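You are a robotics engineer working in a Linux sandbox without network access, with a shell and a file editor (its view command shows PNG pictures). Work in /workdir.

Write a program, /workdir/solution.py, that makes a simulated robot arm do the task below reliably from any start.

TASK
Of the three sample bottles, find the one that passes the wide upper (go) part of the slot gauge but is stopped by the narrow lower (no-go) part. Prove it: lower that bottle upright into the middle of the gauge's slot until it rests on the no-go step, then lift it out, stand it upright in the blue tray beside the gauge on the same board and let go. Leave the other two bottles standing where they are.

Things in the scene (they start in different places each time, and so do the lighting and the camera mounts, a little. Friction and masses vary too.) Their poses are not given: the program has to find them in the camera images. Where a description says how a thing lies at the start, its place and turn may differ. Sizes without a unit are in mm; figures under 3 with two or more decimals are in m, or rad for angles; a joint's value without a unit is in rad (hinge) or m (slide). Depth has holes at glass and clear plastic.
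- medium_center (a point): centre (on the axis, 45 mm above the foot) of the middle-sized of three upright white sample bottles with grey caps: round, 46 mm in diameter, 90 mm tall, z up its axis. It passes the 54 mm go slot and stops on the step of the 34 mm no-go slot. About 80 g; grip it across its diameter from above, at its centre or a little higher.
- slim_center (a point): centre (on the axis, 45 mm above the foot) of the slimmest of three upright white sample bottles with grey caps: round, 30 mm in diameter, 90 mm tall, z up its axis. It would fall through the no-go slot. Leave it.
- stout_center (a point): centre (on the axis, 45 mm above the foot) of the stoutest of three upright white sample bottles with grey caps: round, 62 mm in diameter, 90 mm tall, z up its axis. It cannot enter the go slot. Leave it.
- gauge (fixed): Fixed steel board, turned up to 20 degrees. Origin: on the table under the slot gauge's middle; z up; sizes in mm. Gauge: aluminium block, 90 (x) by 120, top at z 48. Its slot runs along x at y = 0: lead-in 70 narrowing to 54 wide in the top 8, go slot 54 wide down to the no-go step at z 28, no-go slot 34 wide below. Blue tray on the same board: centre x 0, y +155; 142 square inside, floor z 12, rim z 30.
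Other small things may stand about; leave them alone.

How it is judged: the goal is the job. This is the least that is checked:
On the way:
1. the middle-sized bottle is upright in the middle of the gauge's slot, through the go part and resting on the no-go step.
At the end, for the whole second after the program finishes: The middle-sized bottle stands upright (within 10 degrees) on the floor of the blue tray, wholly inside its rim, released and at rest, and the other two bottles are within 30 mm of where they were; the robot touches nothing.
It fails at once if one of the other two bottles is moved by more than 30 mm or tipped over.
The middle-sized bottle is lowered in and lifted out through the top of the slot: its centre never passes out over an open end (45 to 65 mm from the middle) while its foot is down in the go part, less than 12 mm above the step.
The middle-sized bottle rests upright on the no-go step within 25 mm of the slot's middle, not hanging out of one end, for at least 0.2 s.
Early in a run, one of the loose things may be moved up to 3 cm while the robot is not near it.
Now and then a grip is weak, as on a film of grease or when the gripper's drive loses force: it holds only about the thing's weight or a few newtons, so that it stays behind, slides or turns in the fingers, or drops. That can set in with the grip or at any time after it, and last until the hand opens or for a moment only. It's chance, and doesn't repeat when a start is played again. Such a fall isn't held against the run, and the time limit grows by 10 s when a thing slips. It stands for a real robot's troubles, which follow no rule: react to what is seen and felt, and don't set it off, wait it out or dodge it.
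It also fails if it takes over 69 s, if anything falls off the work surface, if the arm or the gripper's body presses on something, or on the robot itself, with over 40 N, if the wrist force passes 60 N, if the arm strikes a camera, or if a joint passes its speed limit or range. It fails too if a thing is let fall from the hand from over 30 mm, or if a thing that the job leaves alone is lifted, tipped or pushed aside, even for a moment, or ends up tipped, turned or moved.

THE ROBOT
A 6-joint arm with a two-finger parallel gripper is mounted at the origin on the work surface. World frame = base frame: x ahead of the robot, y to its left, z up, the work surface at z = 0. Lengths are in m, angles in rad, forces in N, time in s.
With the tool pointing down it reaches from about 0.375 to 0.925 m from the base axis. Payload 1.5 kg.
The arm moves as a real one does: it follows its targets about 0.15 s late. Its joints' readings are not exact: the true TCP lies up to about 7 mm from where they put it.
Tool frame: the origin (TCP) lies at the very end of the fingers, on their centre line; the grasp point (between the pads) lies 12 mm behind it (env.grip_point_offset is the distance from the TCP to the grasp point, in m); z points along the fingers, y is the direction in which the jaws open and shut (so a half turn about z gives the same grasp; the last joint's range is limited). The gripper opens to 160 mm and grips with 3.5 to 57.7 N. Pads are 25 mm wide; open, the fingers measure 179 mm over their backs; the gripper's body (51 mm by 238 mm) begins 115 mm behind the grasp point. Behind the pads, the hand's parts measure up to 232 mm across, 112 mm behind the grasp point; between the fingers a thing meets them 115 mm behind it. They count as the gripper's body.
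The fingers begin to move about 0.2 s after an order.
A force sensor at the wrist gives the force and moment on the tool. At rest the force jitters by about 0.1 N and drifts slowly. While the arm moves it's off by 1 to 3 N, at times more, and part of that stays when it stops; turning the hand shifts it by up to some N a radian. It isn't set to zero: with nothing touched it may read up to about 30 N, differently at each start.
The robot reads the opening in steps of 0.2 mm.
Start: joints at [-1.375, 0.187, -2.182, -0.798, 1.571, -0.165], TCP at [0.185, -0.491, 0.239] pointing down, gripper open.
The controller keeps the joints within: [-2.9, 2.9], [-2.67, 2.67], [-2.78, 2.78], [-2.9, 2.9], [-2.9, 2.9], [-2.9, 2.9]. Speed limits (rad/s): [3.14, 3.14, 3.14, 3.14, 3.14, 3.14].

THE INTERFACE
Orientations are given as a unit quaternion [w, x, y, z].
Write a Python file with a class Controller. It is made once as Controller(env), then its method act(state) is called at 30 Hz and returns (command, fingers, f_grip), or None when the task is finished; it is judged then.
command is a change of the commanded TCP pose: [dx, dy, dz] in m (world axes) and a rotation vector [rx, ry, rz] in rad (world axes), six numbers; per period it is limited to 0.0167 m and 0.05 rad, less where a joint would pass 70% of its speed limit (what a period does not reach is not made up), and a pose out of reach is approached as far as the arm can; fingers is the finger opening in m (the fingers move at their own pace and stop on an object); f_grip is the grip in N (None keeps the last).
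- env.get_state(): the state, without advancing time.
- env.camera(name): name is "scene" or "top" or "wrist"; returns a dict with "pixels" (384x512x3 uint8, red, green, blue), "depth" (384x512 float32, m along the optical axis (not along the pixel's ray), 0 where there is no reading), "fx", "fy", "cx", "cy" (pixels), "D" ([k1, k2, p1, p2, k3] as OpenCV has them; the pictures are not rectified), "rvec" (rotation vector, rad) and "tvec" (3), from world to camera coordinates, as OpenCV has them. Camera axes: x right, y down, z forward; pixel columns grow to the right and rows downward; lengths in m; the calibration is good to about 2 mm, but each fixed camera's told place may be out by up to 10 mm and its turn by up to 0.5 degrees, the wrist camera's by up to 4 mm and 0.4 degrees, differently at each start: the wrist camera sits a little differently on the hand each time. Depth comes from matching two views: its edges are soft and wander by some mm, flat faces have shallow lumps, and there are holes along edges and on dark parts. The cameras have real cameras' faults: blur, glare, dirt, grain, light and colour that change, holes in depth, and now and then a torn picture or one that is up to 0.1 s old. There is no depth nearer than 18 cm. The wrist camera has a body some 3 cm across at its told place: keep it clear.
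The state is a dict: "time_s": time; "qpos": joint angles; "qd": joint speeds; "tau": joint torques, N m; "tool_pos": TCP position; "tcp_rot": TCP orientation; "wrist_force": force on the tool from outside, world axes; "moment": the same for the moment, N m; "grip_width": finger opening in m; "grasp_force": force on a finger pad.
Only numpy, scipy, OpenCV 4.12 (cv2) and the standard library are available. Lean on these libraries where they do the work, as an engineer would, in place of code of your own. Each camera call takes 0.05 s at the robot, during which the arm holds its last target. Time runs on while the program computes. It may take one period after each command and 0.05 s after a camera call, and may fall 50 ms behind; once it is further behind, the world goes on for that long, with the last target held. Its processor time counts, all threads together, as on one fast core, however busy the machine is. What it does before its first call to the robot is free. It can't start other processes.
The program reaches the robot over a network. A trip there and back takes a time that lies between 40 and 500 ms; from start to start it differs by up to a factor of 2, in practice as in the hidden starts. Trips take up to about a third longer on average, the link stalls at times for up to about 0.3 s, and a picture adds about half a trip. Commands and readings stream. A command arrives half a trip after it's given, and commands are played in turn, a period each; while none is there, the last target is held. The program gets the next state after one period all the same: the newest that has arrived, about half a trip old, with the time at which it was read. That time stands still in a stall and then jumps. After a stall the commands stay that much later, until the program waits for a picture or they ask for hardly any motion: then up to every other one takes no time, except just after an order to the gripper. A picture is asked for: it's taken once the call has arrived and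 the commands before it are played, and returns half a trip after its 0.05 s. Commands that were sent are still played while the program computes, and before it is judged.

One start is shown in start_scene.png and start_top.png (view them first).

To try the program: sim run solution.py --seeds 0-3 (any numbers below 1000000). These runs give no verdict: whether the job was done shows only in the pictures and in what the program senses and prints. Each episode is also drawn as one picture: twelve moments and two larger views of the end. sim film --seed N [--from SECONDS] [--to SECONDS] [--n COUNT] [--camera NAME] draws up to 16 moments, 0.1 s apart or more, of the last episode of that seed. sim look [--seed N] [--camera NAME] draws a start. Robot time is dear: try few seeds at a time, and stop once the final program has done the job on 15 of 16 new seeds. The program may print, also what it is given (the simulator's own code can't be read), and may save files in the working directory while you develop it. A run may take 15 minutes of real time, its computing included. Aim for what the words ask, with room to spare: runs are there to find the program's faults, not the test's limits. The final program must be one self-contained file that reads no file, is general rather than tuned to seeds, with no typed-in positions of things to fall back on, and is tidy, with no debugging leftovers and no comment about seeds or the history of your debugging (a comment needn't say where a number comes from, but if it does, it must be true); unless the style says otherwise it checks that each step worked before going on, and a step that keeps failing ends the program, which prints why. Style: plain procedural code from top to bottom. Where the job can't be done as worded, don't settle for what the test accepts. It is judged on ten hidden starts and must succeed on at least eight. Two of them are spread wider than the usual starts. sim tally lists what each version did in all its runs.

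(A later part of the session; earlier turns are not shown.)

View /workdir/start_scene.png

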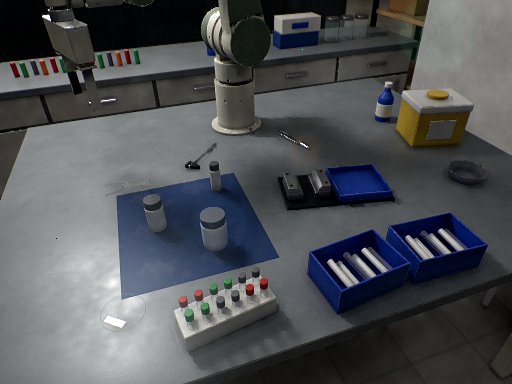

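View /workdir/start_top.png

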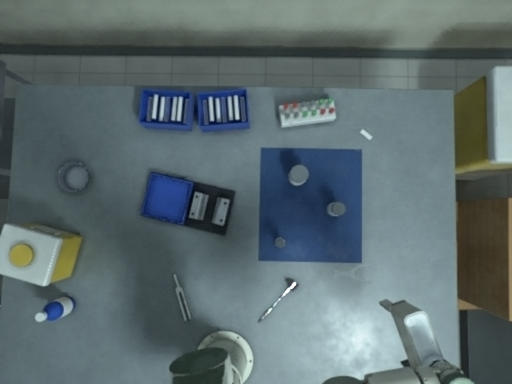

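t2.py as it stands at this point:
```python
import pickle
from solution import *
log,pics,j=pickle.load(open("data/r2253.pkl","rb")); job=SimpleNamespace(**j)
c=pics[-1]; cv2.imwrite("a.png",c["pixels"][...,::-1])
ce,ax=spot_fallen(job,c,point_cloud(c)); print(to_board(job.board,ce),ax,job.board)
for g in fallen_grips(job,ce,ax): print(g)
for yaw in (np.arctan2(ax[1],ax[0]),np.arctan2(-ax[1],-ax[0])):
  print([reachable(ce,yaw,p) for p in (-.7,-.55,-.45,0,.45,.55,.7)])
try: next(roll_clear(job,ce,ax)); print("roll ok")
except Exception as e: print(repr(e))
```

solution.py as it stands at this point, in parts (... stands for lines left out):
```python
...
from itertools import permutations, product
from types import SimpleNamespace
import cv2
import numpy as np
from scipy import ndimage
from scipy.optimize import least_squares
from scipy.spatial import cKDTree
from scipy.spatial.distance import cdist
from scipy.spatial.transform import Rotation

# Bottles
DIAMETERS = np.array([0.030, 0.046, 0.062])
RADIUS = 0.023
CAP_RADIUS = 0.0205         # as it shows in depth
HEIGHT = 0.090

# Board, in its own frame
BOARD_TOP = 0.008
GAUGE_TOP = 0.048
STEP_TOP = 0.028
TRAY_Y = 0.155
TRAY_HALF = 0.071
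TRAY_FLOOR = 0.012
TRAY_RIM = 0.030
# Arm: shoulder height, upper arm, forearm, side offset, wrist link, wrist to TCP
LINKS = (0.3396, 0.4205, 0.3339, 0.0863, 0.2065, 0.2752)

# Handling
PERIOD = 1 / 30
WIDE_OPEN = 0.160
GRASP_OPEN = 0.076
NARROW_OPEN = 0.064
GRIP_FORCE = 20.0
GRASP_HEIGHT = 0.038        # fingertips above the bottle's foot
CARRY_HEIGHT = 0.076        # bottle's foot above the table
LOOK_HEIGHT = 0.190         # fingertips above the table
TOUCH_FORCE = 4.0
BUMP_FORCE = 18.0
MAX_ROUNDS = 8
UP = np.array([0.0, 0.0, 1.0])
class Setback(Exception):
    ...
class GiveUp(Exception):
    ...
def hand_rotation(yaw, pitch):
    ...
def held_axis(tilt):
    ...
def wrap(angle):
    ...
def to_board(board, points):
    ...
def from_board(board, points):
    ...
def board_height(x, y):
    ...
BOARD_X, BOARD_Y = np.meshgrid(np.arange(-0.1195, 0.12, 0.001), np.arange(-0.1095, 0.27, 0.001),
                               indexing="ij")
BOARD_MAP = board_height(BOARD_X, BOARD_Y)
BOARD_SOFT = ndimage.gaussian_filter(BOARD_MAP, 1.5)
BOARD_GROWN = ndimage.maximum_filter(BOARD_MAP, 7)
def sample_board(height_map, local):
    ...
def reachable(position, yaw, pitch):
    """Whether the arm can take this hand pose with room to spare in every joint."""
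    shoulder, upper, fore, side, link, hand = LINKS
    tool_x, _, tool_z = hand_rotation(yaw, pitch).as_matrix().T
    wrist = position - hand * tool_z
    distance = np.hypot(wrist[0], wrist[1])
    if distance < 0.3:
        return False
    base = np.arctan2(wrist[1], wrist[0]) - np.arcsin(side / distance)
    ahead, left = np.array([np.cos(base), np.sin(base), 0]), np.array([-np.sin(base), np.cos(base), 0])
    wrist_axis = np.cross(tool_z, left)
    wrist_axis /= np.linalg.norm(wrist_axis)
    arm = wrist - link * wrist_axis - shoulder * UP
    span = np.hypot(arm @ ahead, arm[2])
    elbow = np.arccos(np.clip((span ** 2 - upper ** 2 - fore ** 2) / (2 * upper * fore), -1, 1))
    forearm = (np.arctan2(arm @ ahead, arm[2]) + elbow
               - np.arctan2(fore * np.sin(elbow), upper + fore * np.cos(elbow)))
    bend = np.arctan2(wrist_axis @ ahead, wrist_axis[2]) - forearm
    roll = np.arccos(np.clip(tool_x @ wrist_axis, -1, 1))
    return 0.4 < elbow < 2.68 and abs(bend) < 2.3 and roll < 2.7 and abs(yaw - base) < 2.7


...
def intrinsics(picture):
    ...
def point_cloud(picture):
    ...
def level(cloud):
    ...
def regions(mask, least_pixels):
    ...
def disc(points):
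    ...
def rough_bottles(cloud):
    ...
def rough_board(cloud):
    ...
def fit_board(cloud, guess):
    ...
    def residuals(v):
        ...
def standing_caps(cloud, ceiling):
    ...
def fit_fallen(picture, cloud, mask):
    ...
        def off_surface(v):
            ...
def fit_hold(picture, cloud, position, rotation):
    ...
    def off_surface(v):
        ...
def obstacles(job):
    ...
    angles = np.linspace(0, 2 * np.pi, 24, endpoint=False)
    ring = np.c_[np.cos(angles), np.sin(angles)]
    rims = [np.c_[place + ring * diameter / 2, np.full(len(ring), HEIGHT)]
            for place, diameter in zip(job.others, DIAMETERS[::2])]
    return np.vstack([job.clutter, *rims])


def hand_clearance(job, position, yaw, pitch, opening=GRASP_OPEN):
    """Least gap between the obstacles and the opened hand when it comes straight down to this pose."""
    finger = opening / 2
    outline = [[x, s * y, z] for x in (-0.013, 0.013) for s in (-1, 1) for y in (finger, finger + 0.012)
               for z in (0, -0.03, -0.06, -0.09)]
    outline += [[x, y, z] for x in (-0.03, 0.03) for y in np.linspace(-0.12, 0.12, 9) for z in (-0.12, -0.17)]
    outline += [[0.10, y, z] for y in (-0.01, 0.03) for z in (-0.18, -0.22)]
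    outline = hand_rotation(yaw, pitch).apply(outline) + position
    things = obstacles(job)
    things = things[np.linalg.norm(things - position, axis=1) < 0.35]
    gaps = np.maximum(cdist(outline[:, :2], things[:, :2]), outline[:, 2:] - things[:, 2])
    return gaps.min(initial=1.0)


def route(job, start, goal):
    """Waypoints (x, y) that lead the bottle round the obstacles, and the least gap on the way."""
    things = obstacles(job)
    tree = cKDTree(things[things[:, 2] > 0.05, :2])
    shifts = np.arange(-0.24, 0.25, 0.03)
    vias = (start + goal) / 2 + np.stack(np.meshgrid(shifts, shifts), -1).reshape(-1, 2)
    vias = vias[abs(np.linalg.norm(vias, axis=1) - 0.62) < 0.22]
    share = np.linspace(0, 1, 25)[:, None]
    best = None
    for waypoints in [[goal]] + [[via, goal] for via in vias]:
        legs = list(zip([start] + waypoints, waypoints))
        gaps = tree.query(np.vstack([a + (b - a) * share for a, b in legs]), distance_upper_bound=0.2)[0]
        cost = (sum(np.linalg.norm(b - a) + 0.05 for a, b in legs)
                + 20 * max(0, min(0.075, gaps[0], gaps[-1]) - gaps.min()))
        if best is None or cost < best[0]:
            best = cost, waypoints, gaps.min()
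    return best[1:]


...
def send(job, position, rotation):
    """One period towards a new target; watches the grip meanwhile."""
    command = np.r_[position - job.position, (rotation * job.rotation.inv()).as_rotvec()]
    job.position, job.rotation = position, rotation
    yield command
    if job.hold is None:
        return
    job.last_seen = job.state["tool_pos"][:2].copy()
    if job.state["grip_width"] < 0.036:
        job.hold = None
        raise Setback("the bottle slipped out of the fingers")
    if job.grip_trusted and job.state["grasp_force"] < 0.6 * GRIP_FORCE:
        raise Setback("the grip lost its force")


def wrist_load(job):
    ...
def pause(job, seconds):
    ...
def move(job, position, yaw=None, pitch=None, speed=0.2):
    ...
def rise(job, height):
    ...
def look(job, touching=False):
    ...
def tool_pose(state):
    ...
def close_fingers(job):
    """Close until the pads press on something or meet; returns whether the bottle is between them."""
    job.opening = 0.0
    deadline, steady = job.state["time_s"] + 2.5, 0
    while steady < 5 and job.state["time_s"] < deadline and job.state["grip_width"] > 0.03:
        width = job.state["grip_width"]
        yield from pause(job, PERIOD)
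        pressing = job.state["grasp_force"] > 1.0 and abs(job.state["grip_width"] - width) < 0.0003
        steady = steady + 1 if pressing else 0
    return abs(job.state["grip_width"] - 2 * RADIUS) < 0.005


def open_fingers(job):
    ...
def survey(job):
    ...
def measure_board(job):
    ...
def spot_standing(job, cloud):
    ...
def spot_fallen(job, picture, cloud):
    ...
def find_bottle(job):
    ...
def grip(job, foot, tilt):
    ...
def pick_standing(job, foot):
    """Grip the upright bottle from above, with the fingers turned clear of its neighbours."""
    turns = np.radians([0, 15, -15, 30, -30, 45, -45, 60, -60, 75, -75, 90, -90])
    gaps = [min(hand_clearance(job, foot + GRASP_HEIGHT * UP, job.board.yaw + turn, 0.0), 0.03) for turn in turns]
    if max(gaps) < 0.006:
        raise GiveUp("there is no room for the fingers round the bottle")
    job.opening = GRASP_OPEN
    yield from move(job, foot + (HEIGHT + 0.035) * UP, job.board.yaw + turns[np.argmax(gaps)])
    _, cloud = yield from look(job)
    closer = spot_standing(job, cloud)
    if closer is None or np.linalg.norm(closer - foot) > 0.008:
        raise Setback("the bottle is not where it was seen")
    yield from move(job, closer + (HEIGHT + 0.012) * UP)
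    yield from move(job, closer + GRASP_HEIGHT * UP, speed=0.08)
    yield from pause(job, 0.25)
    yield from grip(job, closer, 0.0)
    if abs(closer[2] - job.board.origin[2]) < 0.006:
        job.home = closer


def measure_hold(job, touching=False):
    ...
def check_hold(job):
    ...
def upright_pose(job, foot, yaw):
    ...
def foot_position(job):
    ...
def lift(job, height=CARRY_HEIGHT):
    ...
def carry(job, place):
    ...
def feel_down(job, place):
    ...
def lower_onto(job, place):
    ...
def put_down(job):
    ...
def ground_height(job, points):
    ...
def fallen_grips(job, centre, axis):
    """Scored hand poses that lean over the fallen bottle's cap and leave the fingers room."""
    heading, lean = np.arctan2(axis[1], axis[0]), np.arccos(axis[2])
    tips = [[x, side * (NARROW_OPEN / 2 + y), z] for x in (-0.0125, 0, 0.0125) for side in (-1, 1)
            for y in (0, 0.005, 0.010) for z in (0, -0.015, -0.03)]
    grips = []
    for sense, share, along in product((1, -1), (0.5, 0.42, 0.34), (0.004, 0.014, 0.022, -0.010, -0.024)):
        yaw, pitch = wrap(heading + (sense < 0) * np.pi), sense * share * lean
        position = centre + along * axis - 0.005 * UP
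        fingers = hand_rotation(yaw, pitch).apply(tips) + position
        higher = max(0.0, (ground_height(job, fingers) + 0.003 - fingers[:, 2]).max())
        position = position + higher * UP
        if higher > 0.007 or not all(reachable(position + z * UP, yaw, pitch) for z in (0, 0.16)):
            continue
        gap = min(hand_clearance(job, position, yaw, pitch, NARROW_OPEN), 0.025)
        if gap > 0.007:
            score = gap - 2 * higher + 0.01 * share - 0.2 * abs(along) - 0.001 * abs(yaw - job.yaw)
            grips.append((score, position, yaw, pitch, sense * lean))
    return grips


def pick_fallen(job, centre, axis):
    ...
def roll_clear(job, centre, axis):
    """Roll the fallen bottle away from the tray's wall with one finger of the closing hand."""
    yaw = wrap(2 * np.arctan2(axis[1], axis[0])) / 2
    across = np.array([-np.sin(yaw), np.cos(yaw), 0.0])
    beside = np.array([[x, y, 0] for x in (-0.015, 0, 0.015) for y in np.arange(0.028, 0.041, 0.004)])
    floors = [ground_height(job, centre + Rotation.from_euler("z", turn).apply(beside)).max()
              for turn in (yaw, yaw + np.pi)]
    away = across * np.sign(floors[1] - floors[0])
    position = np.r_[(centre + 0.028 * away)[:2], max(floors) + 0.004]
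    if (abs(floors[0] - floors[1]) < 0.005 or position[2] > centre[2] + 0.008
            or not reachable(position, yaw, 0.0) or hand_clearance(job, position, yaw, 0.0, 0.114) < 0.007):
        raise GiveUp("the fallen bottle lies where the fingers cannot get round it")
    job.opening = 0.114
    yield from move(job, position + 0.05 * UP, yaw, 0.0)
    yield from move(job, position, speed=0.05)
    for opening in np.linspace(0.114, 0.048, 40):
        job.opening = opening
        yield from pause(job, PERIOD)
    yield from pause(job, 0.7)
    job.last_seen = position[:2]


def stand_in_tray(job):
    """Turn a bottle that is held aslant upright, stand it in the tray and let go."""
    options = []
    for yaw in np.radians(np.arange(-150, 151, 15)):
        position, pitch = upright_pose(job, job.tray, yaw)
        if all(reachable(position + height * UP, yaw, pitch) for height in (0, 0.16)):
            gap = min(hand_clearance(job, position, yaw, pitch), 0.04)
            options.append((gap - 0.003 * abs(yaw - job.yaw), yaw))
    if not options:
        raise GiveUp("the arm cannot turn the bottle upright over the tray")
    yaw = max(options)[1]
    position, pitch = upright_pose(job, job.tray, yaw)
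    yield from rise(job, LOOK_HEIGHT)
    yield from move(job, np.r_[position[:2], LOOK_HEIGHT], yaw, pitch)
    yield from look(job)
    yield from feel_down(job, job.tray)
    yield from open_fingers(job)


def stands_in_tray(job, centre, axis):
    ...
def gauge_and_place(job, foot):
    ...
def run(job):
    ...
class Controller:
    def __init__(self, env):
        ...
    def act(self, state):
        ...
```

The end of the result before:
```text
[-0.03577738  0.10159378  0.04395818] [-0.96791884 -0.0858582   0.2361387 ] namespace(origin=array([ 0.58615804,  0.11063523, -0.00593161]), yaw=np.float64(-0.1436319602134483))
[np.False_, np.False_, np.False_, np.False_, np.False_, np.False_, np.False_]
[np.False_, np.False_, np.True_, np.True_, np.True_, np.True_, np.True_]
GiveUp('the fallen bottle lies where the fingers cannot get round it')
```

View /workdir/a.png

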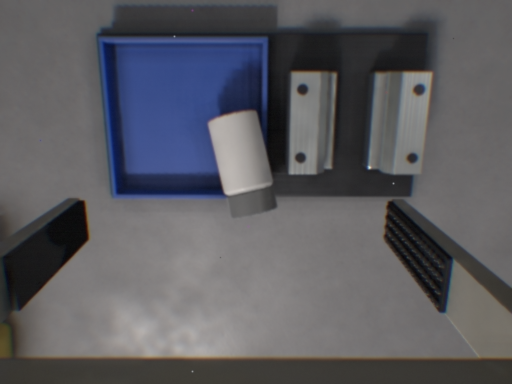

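```bash
cd /workdir; python3 - <<'E'
s=open("solution.py").read()
def rep(a,b):
    global s
    assert s.count(a)==1,a
    s=s.replace(a,b)
rep('''    for sense, share, along in product((1, -1), (0.5, 0.42, 0.34), (0.004, 0.014, 0.022, -0.010, -0.024)):
        yaw, pitch = wrap(heading + (sense < 0) * np.pi), sense * share * lean
''','''    slants = (lean / 2, np.radians(52), np.radians(60))     # of the hand once the bottle is upright
    for sense, slant, along in product((1, -1), slants, (0.004, 0.014, 0.022, -0.010, -0.024)):
        yaw, pitch = wrap(heading + (sense < 0) * np.pi), sense * max(lean - slant, 0.0)
''')
rep("+ 0.01 * share","- 0.006 * slant")
rep("for z in (0, 0.16)","for z in (0, 0.14)")
rep('''    return 0.4 < elbow < 2.68 and abs(bend) < 2.3 and roll < 2.7 and abs(yaw - base) < 2.7''','''    return (0.4 < elbow < 2.68 and abs(bend) < 2.3 and roll < 2.7 and abs(yaw - base) < 2.7
            and arm[2] + shoulder > 0.15)''')
rep('with room to spare in every joint."""','with room to spare in its joints and under its wrist."""')
open("solution.py","w").write(s)
E
python3 t2.py;  m=2; (cat solution.py wrap.txt tip.txt; echo "MODE=$m") > dev$m.py; sim run dev$m.py --seeds $((m+3)) | cut -c1-170
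```

```text
[-0.03577738  0.10159378  0.04395818] [-0.96791884 -0.0858582   0.2361387 ] namespace(origin=array([ 0.58615804,  0.11063523, -0.00593161]), yaw=np.float64(-0.1436319602134483))
(np.float64(0.0012289330153744916), array([0.54399685, 0.21441511, 0.04506839]), np.float64(0.08847236413468007), np.float64(-0.4248348694948313), np.float64(-1.3324060805318827))
(np.float64(0.000391174974417214), array([0.54399685, 0.21441511, 0.04506839]), np.float64(0.08847236413468007), np.float64(-0.28520852933528507), np.float64(-1.3324060805318827))
(np.float64(2.0565185982011398e-05), array([0.58852112, 0.21836459, 0.03419132]), np.float64(0.08847236413468007), np.float64(-0.28520852933528507), np.float64(-1.3324060805318827))
[np.False_, np.False_, np.False_, np.False_, np.False_, np.False_, np.False_]
[np.False_, np.False_, np.True_, np.True_, np.True_, np.True_, np.True_]
GiveUp('the fallen bottle lies where the fingers cannot get round it')
seed 5: stopped at 69.00 s: out of time (69.0 s, 0.58 s of it while the program computed)
  peaks (forces smoothed over 0.04 s; joint_speed as a share of its limit): {'wrist_N': 21.19, 'joint_speed': 0.69}
  printed:
      3.9 measure_board -> None tcp [0.5881 0.1133 0.1942] Fz -2.1 
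      3.9 open_fingers -> None tcp [0.5881 0.1133 0.1942] Fz -2.1 
      6.3 find_bottle -> [[0.38, -0.1494, 0.0402], [0.0, 0.0, 1.0]] tcp [ 0.4044 -0.1577  0.1903] Fz -2.3 
      10.3 grip -> None tcp [ 0.3805 -0.1488  0.0336] Fz -0.2 hold [ 0. -0. 38.] 0.0 foot@board [-164.6 -287.     1.6]
    TIP 2
    16.4 s: TIPPED
      16.4 open_fingers -> None tcp [0.6044 0.2316 0.0561] Fz -2.8 
      20.5 find_bottle -> [[0.5651, 0.216, 0.038], [-0.9685, -0.0744, 0.2377]] tcp [0.5666 0.2159 0.1905] Fz -2.2 
    24.7 s: the fingers did not close on a 46 mm bottle
      25.4 open_fingers -> None tcp [0.5414 0.2214 0.0392] Fz 1.1 
      29.2 find_bottle -> [[0.5657, 0.2161, 0.0379], [-0.9683, -0.0853, 0.2348]] tcp [0.5663 0.2163 0.1906] Fz -2.3 
      33.9 grip -> None tcp [0.5887 0.219  0.0337] Fz -1.7 hold [17.6 -0.  12.4] -60.0 foot@board [  6.6 112.4  32.7]
      43.5 feel_down -> True tcp [0.6091 0.2626 0.0242] Fz 3.2 hold [17.6 -0.  12.4] -60.0 foot@board [  0.2 155.8   8.7]
      44.2 open_fingers -> None tcp [0.6086 0.2619 0.0227] Fz -2.3 
      44.2 open_fingers -> None tcp [0.6086 0.2619 0.0227] Fz -2.3 
      48.4 find_bottle -> [[0.6156, 0.2588, 0.0503], [0.0, 0.0, 1.0]] tcp [0.6088 0.2626 0.1901] Fz -2.4 
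      52.2 grip -> None tcp [0.6155 0.259  0.043 ] Fz -1.1 hold [ 0. -0. 38.] 0.0 foot@board [  7.3 151.1  10.9]
      53.7 measure_hold -> True tcp [0.6148 0.2586 0.1063] Fz -3.0 hold [-2.3 -0.2 36.5] -0.1 foot@board [  4.3 150.8  75.7]
      55.7 measure_hold -> True tcp [0.5887 0.1111 0.1076] Fz -2.9 hold [-1.7 -0.7 36.5] -0.4 foot@board [ 1.2  1.6 77. ]
      58.7 feel_down -> True tcp [0.5878 0.1089 0.0594] Fz 5.9 hold [-1.7 -0.7 36.5] -0.4 foot@board [ 0.6 -0.8 28.9]
      59.5 measure_hold -> True tcp [0.5884 0.109  0.0593] Fz 1.6 hold [-2.6 -0.7 38. ] 0.4 foot@board [ 0.3 -0.6 27.2]
    59.8 s: the bottle passed the go slot and rests on the step
      61.2 measure_hold -> True tcp [0.5867 0.1088 0.1073] Fz -2.9 hold [-3.5 -0.2 37. ] 0.5 foot@board [-2.4 -1.5 76.2]
      63.1 measure_hold -> True tcp [0.6128 0.2627 0.1078] Fz -2.7 hold [-2.7  0.1 37. ] 0.2 foot@board [  1.4 154.4  76.8]
      66.4 feel_down -> True tcp [0.6118 0.2643 0.043 ] Fz 5.2 hold [-2.7  0.1 37. ] 0.2 foot@board [  0.2 155.8  11.9]
      67.2 measure_hold -> True tcp [0.6126 0.2645 0.0429] Fz 5.4 hold [-3.4 -0.4 37. ] 1.0 foot@board [  0.3 156.6  11.8]
      68.0 open_fingers -> None tcp [0.612  0.2645 0.0422] Fz -1.8 
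      68.0 open_fingers -> None tcp [0.612  0.2645 0.0422] Fz -1.8 
seed 5 drawn, picture: /workdir/pics/film_22_5.png
1 run
```

```bash
cd /workdir; python3 - <<'E'
s=open("solution.py").read()
def rep(a,b):
    global s
    assert s.count(a)==1,a
    s=s.replace(a,b)
rep('''return abs(job.state["grip_width"] - 2 * RADIUS) < 0.005''','''return HELD_WIDTHS[0] < job.state["grip_width"] < HELD_WIDTHS[1]''')
rep('''job.state["grip_width"] < 0.036:''','''job.state["grip_width"] < HELD_WIDTHS[0]:''')
rep("HEIGHT = 0.090\n","HEIGHT = 0.090\nHELD_WIDTHS = (0.036, 0.051)    # finger openings that fit its cap or its body\n")
rep("def hand_clearance(job, position","def hand_clearance(things, position")
rep('''    things = obstacles(job)
    things = things[np.linalg''','''    things = things[np.linalg''')
rep("gap between the obstacles and","gap between these points and")
rep('''    gaps = [min(hand_clearance(job, foot + GRASP_HEIGHT * UP, job.board.yaw + turn, 0.0), 0.03) for turn in turns]''',
'''    things, position = obstacles(job), foot + GRASP_HEIGHT * UP
    gaps = [min(hand_clearance(things, position, job.board.yaw + turn, 0.0), 0.03) for turn in turns]''')
rep("hand_clearance(job, position, yaw, pitch, NARROW_OPEN)","hand_clearance(obstacles(job), position, yaw, pitch, NARROW_OPEN)")
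rep('''            or not reachable(position, yaw, 0.0) or hand_clearance(job, position, yaw, 0.0, 0.114) < 0.007):''','''            or not reachable(position, yaw, 0.0)
            or hand_clearance(obstacles(job), position, yaw, 0.0, ROLLING_OPEN) < 0.007):''')
s=s.replace("0.114","ROLLING_OPEN")
rep("NARROW_OPEN = 0.064\n","NARROW_OPEN = 0.064\nROLLING_OPEN = 0.114\n")
rep('''    options = []
    for yaw in np.radians''','''    gauge = [[x, y, GAUGE_TOP] for x in np.linspace(-0.045, 0.045, 7) for y in np.linspace(-0.06, 0.06, 9)]
    things = np.vstack([obstacles(job), from_board(job.board, gauge)])
    options = []
    for yaw in np.radians''')
rep('''        if all(reachable(position + height * UP, yaw, pitch) for height in (0, 0.16)):
            gap = min(hand_clearance(job, position, yaw, pitch), 0.04)
            options.append((gap - 0.003 * abs(yaw - job.yaw), yaw))''','''        gap = min(hand_clearance(things, position, yaw, pitch), 0.03)
        if gap > 0.012 and all(reachable(position + z * UP, yaw, pitch) for z in (0, 0.14)):
            options.append((gap - 0.006 * abs(yaw - job.yaw), yaw))''')
open("solution.py","w").write(s)
E
cat solution.py wrap.txt > dev.py; sim run dev.py --seeds 10-17 | grep -v -e open_fingers -e measure_board| cut -c1-150
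```

```text
seed 10: ran (29.42 s, 0.35 s of it while the program computed)
  peaks (forces smoothed over 0.04 s; joint_speed as a share of its limit): {'wrist_N': 20.63, 'joint_speed': 0.31}
  printed:
      5.8 find_bottle -> [[0.579, -0.3748, 0.0386], [0.0, 0.0, 1.0]] tcp [ 0.5694 -0.3505  0.1897] Fz 9.8 
      9.6 grip -> None tcp [ 0.5789 -0.375   0.031 ] Fz 10.7 hold [ 0. -0. 38.] 0.0 foot@board [  91.7 -354.    -2. ]
      11.1 measure_hold -> True tcp [ 0.5781 -0.3745  0.1069] Fz 9.3 hold [-2.5 -3.8 35.5] 0.3 foot@board [  88.1 -349.9   76.4]
      14.8 measure_hold -> True tcp [ 0.5768 -0.0147  0.1079] Fz 9.0 hold [-1.9 -3.8 36. ] 0.6 foot@board [ 2.2 -0.7 77. ]
      17.5 feel_down -> True tcp [ 0.5744 -0.0127  0.0598] Fz 14.0 hold [-1.9 -3.8 36. ] 0.6 foot@board [-0.7  0.6 28.9]
      18.2 measure_hold -> True tcp [ 0.5755 -0.013   0.0597] Fz 21.5 hold [-3.7 -3.9 36.5] 1.9 foot@board [-1.2  0.8 28.3]
    18.5 s: the bottle passed the go slot and rests on the step
      19.9 measure_hold -> True tcp [ 0.5737 -0.0126  0.1063] Fz 9.2 hold [-3.3 -3.9 35.5] 1.2 foot@board [-2.9  0.7 75.9]
      21.6 measure_hold -> True tcp [0.6134 0.1357 0.1071] Fz 8.9 hold [-3.3 -3.5 35.5] 1.3 foot@board [  0.6 153.7  76.6]
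      24.6 feel_down -> True tcp [0.6135 0.1379 0.0436] Fz 17.5 hold [-3.3 -3.5 35.5] 1.3 foot@board [  0.2 155.9  13.2]
      25.3 measure_hold -> True tcp [0.6141 0.1379 0.0436] Fz 19.8 hold [-3.9 -3.7 36. ] 2.0 foot@board [  0.2 156.2  12.6]
      27.9 find_bottle -> [[0.6141, 0.1416, 0.0512], [0.0, 0.0, 1.0]] tcp [0.6141 0.1385 0.1897] Fz 9.7 
    27.9 s: done, the gauged bottle stands in the tray
    data/r3237.pkl
seed 11: ran (26.92 s, 0.38 s of it while the program computed)
  peaks (forces smoothed over 0.04 s; joint_speed as a share of its limit): {'wrist_N': 17.59, 'joint_speed': 0.33}
  printed:
      5.1 find_bottle -> [[0.4285, -0.162, 0.0413], [0.0, 0.0, 1.0]] tcp [ 0.4365 -0.1852  0.1901] Fz -5.7 
      8.7 grip -> None tcp [ 0.4293 -0.1606  0.0343] Fz -4.2 hold [-0. -0. 38.] 0.0 foot@board [-2.830e+01 -1.832e+02 -1.000e-01]
      10.1 measure_hold -> True tcp [ 0.4282 -0.1603  0.1093] Fz -6.5 hold [-2.5  0.6 37. ] -0.2 foot@board [ -32.  -183.9   75.9]
      11.9 measure_hold -> True tcp [0.5171 0.0029 0.1101] Fz -6.5 hold [-2.6  0.9 37.5] 0.1 foot@board [ 0.7 -1.3 76.2]
      15.1 feel_down -> True tcp [0.5176 0.0049 0.0617] Fz 0.9 hold [-2.6  0.9 37.5] 0.1 foot@board [ 0.6  0.8 27.8]
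      15.8 measure_hold -> True tcp [0.5183 0.0049 0.0616] Fz -0.4 hold [-3.2  0.9 38.5] 0.8 foot@board [ 0.7  0.9 26.7]
    16.0 s: the bottle passed the go slot and rests on the step
      17.3 measure_hold -> True tcp [0.5167 0.0051 0.1104] Fz -6.8 hold [-3.4  1.1 36.5] 0.7 foot@board [-1.3  0.5 77.4]
      19.1 measure_hold -> True tcp [0.5669 0.1503 0.1093] Fz -6.7 hold [-3.3  1.3 37. ] 0.6 foot@board [  0.5 153.9  75.9]
      22.3 feel_down -> True tcp [0.5675 0.1524 0.0453] Fz 1.6 hold [-3.3  1.3 37. ] 0.6 foot@board [  0.4 156.   11.8]
      22.9 measure_hold -> True tcp [0.5681 0.1524 0.0452] Fz 1.6 hold [-3.2  1.  37. ] 0.8 foot@board [  1.1 156.7  11.8]
      25.5 find_bottle -> [[0.5666, 0.1515, 0.0525], [0.0, 0.0, 1.0]] tcp [0.5685 0.1532 0.19  ] Fz -5.9 
    25.5 s: done, the gauged bottle stands in the tray
    data/r7586.pkl
seed 12: ran (32.12 s, 0.36 s of it while the program computed)
  peaks (forces smoothed over 0.04 s; joint_speed as a share of its limit): {'wrist_N': 17.73, 'joint_speed': 0.38}
  printed:
      6.5 find_bottle -> [[0.5538, -0.2953, 0.0423], [0.0, 0.0, 1.0]] tcp [ 0.5616 -0.308   0.1898] Fz -3.3 
      10.6 grip -> None tcp [ 0.5542 -0.2951  0.0354] Fz -2.0 hold [ 0. -0. 38.] 0.0 foot@board [ 178.6 -400.9   -0.9]
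      12.3 measure_hold -> True tcp [ 0.5537 -0.2946  0.1111] Fz -4.2 hold [-2.2 -1.6 35.5] 0.3 foot@board [ 175.8 -398.9   77.3]
      16.2 measure_hold -> True tcp [0.4693 0.1323 0.1105] Fz -4.0 hold [-1.4 -1.7 35.5] 0.4 foot@board [ 1.6 -0.4 76.7]
      18.8 feel_down -> True tcp [0.4679 0.1335 0.0645] Fz 2.7 hold [-1.4 -1.7 35.5] 0.4 foot@board [ 0.   0.5 30.7]
      19.7 measure_hold -> True tcp [0.4685 0.1334 0.0643] Fz 0.5 hold [-3.3 -1.4 35.5] 1.5 foot@board [-1.3  0.3 30.5]
    20.0 s: the bottle passed the go slot and rests on the step
      21.4 measure_hold -> True tcp [0.4667 0.1335 0.1089] Fz -4.2 hold [-3.9 -1.1 37.5] 1.2 foot@board [-3.8 -0.4 73.2]
      23.5 measure_hold -> True tcp [0.5047 0.2838 0.1125] Fz -4.4 hold [-3.7 -0.9 37. ] 1.1 foot@board [  1.1 154.3  77.2]
      26.7 feel_down -> True tcp [0.5041 0.2853 0.0478] Fz 3.6 hold [-3.7 -0.9 37. ] 1.1 foot@board [  0.2 155.7  12.5]
      27.6 measure_hold -> True tcp [0.5048 0.2859 0.0476] Fz -1.0 hold [-2.7 -1.5 36. ] 0.7 foot@board [  1.7 157.2  13.3]
      30.6 find_bottle -> [[0.5042, 0.2865, 0.0546], [0.0, 0.0, 1.0]] tcp [0.5051 0.286  0.1898] Fz -3.5 
    30.6 s: done, the gauged bottle stands in the tray
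    data/r3916.pkl
seed 13: ran (29.97 s, 0.37 s of it while the program computed)
  peaks (forces smoothed over 0.04 s; joint_speed as a share of its limit): {'wrist_N': 18.98, 'joint_speed': 0.3}
  printed:
      5.8 find_bottle -> [[0.6871, -0.2072, 0.043], [0.0, 0.0, 1.0]] tcp [ 0.686  -0.1795  0.19  ] Fz 6.3 
      9.7 grip -> None tcp [ 0.6867 -0.2072  0.0352] Fz 7.6 hold [ 0. -0. 38.] 0.0 foot@board [  96.3 -207.7   -2. ]
      11.3 measure_hold -> True tcp [ 0.6862 -0.2068  0.1117] Fz 5.6 hold [-3.   1.4 37.5] -0.2 foot@board [  92.6 -208.8   75. ]
      13.5 measure_hold -> True tcp [0.6292 0.0133 0.1134] Fz 5.4 hold [-2.4  1.5 37.5] -0.4 foot@board [ 1.2 -1.1 76.7]
      16.8 feel_down -> True tcp [0.6286 0.0153 0.0639] Fz 11.2 hold [-2.4  1.5 37.5] -0.4 foot@board [ 0.3  0.9 27.2]
      17.6 measure_hold -> True tcp [0.6292 0.0154 0.0637] Fz 11.6 hold [-3.7  1.2 36. ] 0.6 foot@board [-0.3  1.3 28.5]
    18.0 s: the bottle passed the go slot and rests on the step
      19.3 measure_hold -> True tcp [0.6275 0.0154 0.1105] Fz 5.3 hold [-4.1  1.5 36.5] 1.0 foot@board [-2.6  0.7 74.8]
      21.2 measure_hold -> True tcp [0.6558 0.1662 0.1125] Fz 5.3 hold [-3.5  1.6 37. ] 0.2 foot@board [  1.4 154.1  76.3]
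      24.7 feel_down -> True tcp [0.6551 0.1683 0.0476] Fz 12.0 hold [-3.5  1.6 37. ] 0.2 foot@board [  0.3 156.   11.4]
      25.6 measure_hold -> True tcp [0.656  0.1685 0.0474] Fz 9.0 hold [-3.8  1.3 37.5] 0.8 foot@board [  1.  156.7  10.7]
      28.5 find_bottle -> [[0.6542, 0.1666, 0.0551], [0.0, 0.0, 1.0]] tcp [0.6557 0.169  0.1897] Fz 6.3 
    28.5 s: done, the gauged bottle stands in the tray
    data/r2395.pkl
seed 14: ran (29.85 s, 0.36 s of it while the program computed)
  peaks (forces smoothed over 0.04 s; joint_speed as a share of its limit): {'wrist_N': 20.59, 'joint_speed': 0.31}
  printed:
      5.7 find_bottle -> [[0.6004, -0.3352, 0.0429], [0.0, 0.0, 1.0]] tcp [ 0.5765 -0.3298  0.1899] Fz -3.0 
      9.7 grip -> None tcp [ 0.6012 -0.3351  0.0349] Fz -1.9 hold [ 0. -0. 38.] 0.0 foot@board [ -60.  -296.9   -2.7]
      11.2 measure_hold -> True tcp [ 0.6006 -0.3346  0.1117] Fz -3.9 hold [-2.1 -0.4 37. ] -0.2 foot@board [ -62.6 -295.7   75.1]
      14.1 measure_hold -> True tcp [ 0.5848 -0.0337  0.1135] Fz -3.9 hold [-2.3 -0.1 37. ] -0.1 foot@board [-0.2 -1.5 76.9]
      17.5 feel_down -> True tcp [ 0.5853 -0.0315  0.0637] Fz 3.7 hold [-2.3 -0.1 37. ] -0.1 foot@board [ 0.9  0.7 27. ]
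      18.3 measure_hold -> True tcp [ 0.586  -0.0313  0.0635] Fz 1.4 hold [-3.4 -0.5 37. ] 0.8 foot@board [ 0.7  1.  26.9]
    18.6 s: the bottle passed the go slot and rests on the step
      20.0 measure_hold -> True tcp [ 0.5843 -0.0315  0.1119] Fz -3.9 hold [-3.8 -0.2 36.5] 0.8 foot@board [-1.7  1.  75.8]
      21.8 measure_hold -> True tcp [0.5468 0.1169 0.1129] Fz -4.0 hold [-3.7 -0.4 35.5] 1.3 foot@board [  0.6 154.2  77.8]
      24.7 feel_down -> True tcp [0.5457 0.1183 0.0481] Fz 3.4 hold [-3.7 -0.4 35.5] 1.3 foot@board [-1.000e-01  1.559e+02  1.300e+01]
      25.6 measure_hold -> True tcp [0.5467 0.1185 0.048 ] Fz 6.2 hold [-4.8 -0.3 37.5] 1.8 foot@board [ -0.  155.7  10.9]
      28.4 find_bottle -> [[0.5442, 0.1176, 0.0559], [0.0, 0.0, 1.0]] tcp [0.5466 0.1194 0.1896] Fz -2.7 
    28.4 s: done, the gauged bottle stands in the tray
    data/r6264.pkl
seed 15: ran (28.53 s, 0.29 s of it while the program computed)
  peaks (forces smoothed over 0.04 s; joint_speed as a share of its limit): {'wrist_N': 20.36, 'joint_speed': 0.32}
  printed:
      5.8 find_bottle -> [[0.4672, -0.1398, 0.0446], [0.0, 0.0, 1.0]] tcp [ 0.4443 -0.156   0.1903] Fz 4.9 
      9.7 grip -> None tcp [ 0.4686 -0.1401  0.0379] Fz 7.2 hold [-0. -0. 38.] 0.0 foot@board [ -52.9 -223.2    0.5]
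      11.2 measure_hold -> True tcp [ 0.4676 -0.1395  0.1121] Fz 3.8 hold [-3.3 -5.1 37.5] 0.5 foot@board [ -57.5 -217.8   75.2]
      13.4 measure_hold -> True tcp [0.5889 0.0495 0.1136] Fz 3.6 hold [-3.4 -4.9 36.5] 1.1 foot@board [ 0.4 -1.  77.7]
      16.3 feel_down -> True tcp [0.5895 0.0512 0.0648] Fz 10.6 hold [-3.4 -4.9 36.5] 1.1 foot@board [ 0.5  0.7 28.9]
      17.1 measure_hold -> True tcp [0.5903 0.0509 0.0647] Fz 10.4 hold [-3.9 -5.  37.5] 1.5 foot@board [ 1.   0.7 27.8]
    17.4 s: the bottle passed the go slot and rests on the step
      18.8 measure_hold -> True tcp [0.5888 0.0513 0.1124] Fz 3.8 hold [-3.6 -5.  37. ] 1.1 foot@board [-0.5  0.7 76. ]
      20.6 measure_hold -> True tcp [0.6366 0.1973 0.113 ] Fz 4.0 hold [-4.1 -4.9 36. ] 1.6 foot@board [  0.  154.2  77.5]
      23.6 feel_down -> True tcp [0.6369 0.1987 0.0484] Fz 11.3 hold [-4.1 -4.9 36. ] 1.6 foot@board [ -0.  155.7  13. ]
      24.3 measure_hold -> True tcp [0.6378 0.1985 0.0485] Fz 15.5 hold [-4.5 -5.1 37.5] 1.9 foot@board [  0.6 156.   11.6]
      27.1 find_bottle -> [[0.6368, 0.2033, 0.0555], [0.0, 0.0, 1.0]] tcp [0.6377 0.199  0.1899] Fz 5.0 
    27.1 s: done, the gauged bottle stands in the tray
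    data/r2252.pkl
seed 16: ran (29.78 s, 0.35 s of it while the program computed)
  peaks (forces smoothed over 0.04 s; joint_speed as a share of its limit): {'wrist_N': 19.49, 'joint_speed': 0.34}
  printed:
      5.5 find_bottle -> [[0.4808, -0.3465, 0.0426], [0.0, 0.0, 1.0]] tcp [ 0.4834 -0.3312  0.1899] Fz 6.3 
      9.3 grip -> None tcp [ 0.4812 -0.346   0.0357] Fz 7.7 hold [ 0. -0. 38.] 0.0 foot@board [  21.5 -363.5   -0.7]
      10.7 measure_hold -> True tcp [ 0.4805 -0.3454  0.111 ] Fz 5.4 hold [-2.8 -2.2 36.5] 0.7 foot@board [  17.9 -360.7   76.1]
      15.5 measure_hold -> True tcp [0.4988 0.0145 0.1116] Fz 5.3 hold [-2.5 -1.7 36.5] 0.4 foot@board [ 0.4 -1.4 76.7]
      18.3 feel_down -> True tcp [0.4993 0.0162 0.0643] Fz 13.6 hold [-2.5 -1.7 36.5] 0.4 foot@board [ 0.9  0.5 29.5]
      19.1 measure_hold -> True tcp [0.4998 0.0162 0.0641] Fz 8.9 hold [-3.2 -1.7 36. ] 1.3 foot@board [ 0.8  0.5 29.8]
    19.4 s: the bottle passed the go slot and rests on the step
      20.6 measure_hold -> True tcp [0.4981 0.0163 0.1097] Fz 5.5 hold [-4.2 -1.6 38.5] 1.3 foot@board [-2.2  0.3 72.9]
      22.6 measure_hold -> True tcp [0.5164 0.1693 0.1136] Fz 5.4 hold [-4.1 -1.5 35. ] 1.7 foot@board [  1.  154.3  80.2]
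      25.1 feel_down -> True tcp [0.5156 0.1708 0.0482] Fz 13.8 hold [-4.1 -1.5 35. ] 1.7 foot@board [ -0.  155.7  14.9]
      25.7 measure_hold -> True tcp [0.5162 0.1708 0.0482] Fz 16.7 hold [-4.8 -1.8 37.5] 2.5 foot@board [-1.000e-01  1.561e+02  1.240e+01]
      28.3 find_bottle -> [[0.5137, 0.1715, 0.055], [0.0, 0.0, 1.0]] tcp [0.5162 0.1714 0.1897] Fz 6.3 
    28.3 s: done, the gauged bottle stands in the tray
    data/r5544.pkl
seed 17: ran (28.55 s, 0.37 s of it while the program computed)
  peaks (forces smoothed over 0.04 s; joint_speed as a share of its limit): {'wrist_N': 13.64, 'joint_speed': 0.32}
  printed:
      5.8 find_bottle -> [[0.4361, -0.2137, 0.0457], [0.0, 0.0, 1.0]] tcp [ 0.4358 -0.1996  0.1905] Fz -4.2 
      9.4 grip -> None tcp [ 0.4356 -0.2133  0.0383] Fz -1.9 hold [ 0. -0. 38.] 0.0 foot@board [-158.2 -269.5   -0. ]
      10.8 measure_hold -> True tcp [ 0.435  -0.2126  0.1132] Fz -5.0 hold [-2.8 -1.6 37.5] 0.4 foot@board [-161.8 -267.2   75.3]
      13.5 measure_hold -> True tcp [0.6205 0.038  0.1144] Fz -4.9 hold [-2.3 -0.8 36.5] 0.3 foot@board [ 0.9 -1.6 77.6]
      16.5 feel_down -> True tcp [0.6206 0.0401 0.0651] Fz 1.5 hold [-2.3 -0.8 36.5] 0.3 foot@board [ 0.8  0.6 28.2]
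      17.2 measure_hold -> True tcp [0.6213 0.0401 0.065 ] Fz 1.1 hold [-2.8 -1.1 37.5] 0.7 foot@board [ 1.1  0.8 27.1]
    17.5 s: the bottle passed the go slot and rests on the step
      18.9 measure_hold -> True tcp [0.6196 0.0402 0.1132] Fz -4.7 hold [-3.2 -1.3 36.5] 1.0 foot@board [-1.2  1.  76.4]
      20.6 measure_hold -> True tcp [0.6353 0.1925 0.1134] Fz -5.1 hold [-3.3 -1.  36.5] 1.0 foot@board [  0.6 153.8  76.6]
      23.9 feel_down -> True tcp [0.6353 0.1949 0.0489] Fz -0.1 hold [-3.3 -1.  36.5] 1.0 foot@board [  0.4 156.1  12.1]
      24.5 measure_hold -> True tcp [0.636  0.195  0.0488] Fz 2.9 hold [-2.9 -1.2 38. ] 0.8 foot@board [  1.5 156.6  10.5]
      27.1 find_bottle -> [[0.6362, 0.1955, 0.0562], [0.0, 0.0, 1.0]] tcp [0.6361 0.1958 0.1898] Fz -4.1 
    27.1 s: done, the gauged bottle stands in the tray
    data/r12741.pkl
seed 10 drawn, picture: /workdir/pics/film_30_10.png
seed 11 drawn, picture: /workdir/pics/film_30_11.png
seed 12 drawn, picture: /workdir/pics/film_30_12.png
seed 13 drawn, picture: /workdir/pics/film_30_13.png
seed 14 drawn, picture: /workdir/pics/film_30_14.png
seed 15 drawn, picture: /workdir/pics/film_30_15.png
seed 16 drawn, picture: /workdir/pics/film_30_16.png
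seed 17 drawn, picture: /workdir/pics/film_30_17.png
8 run
```

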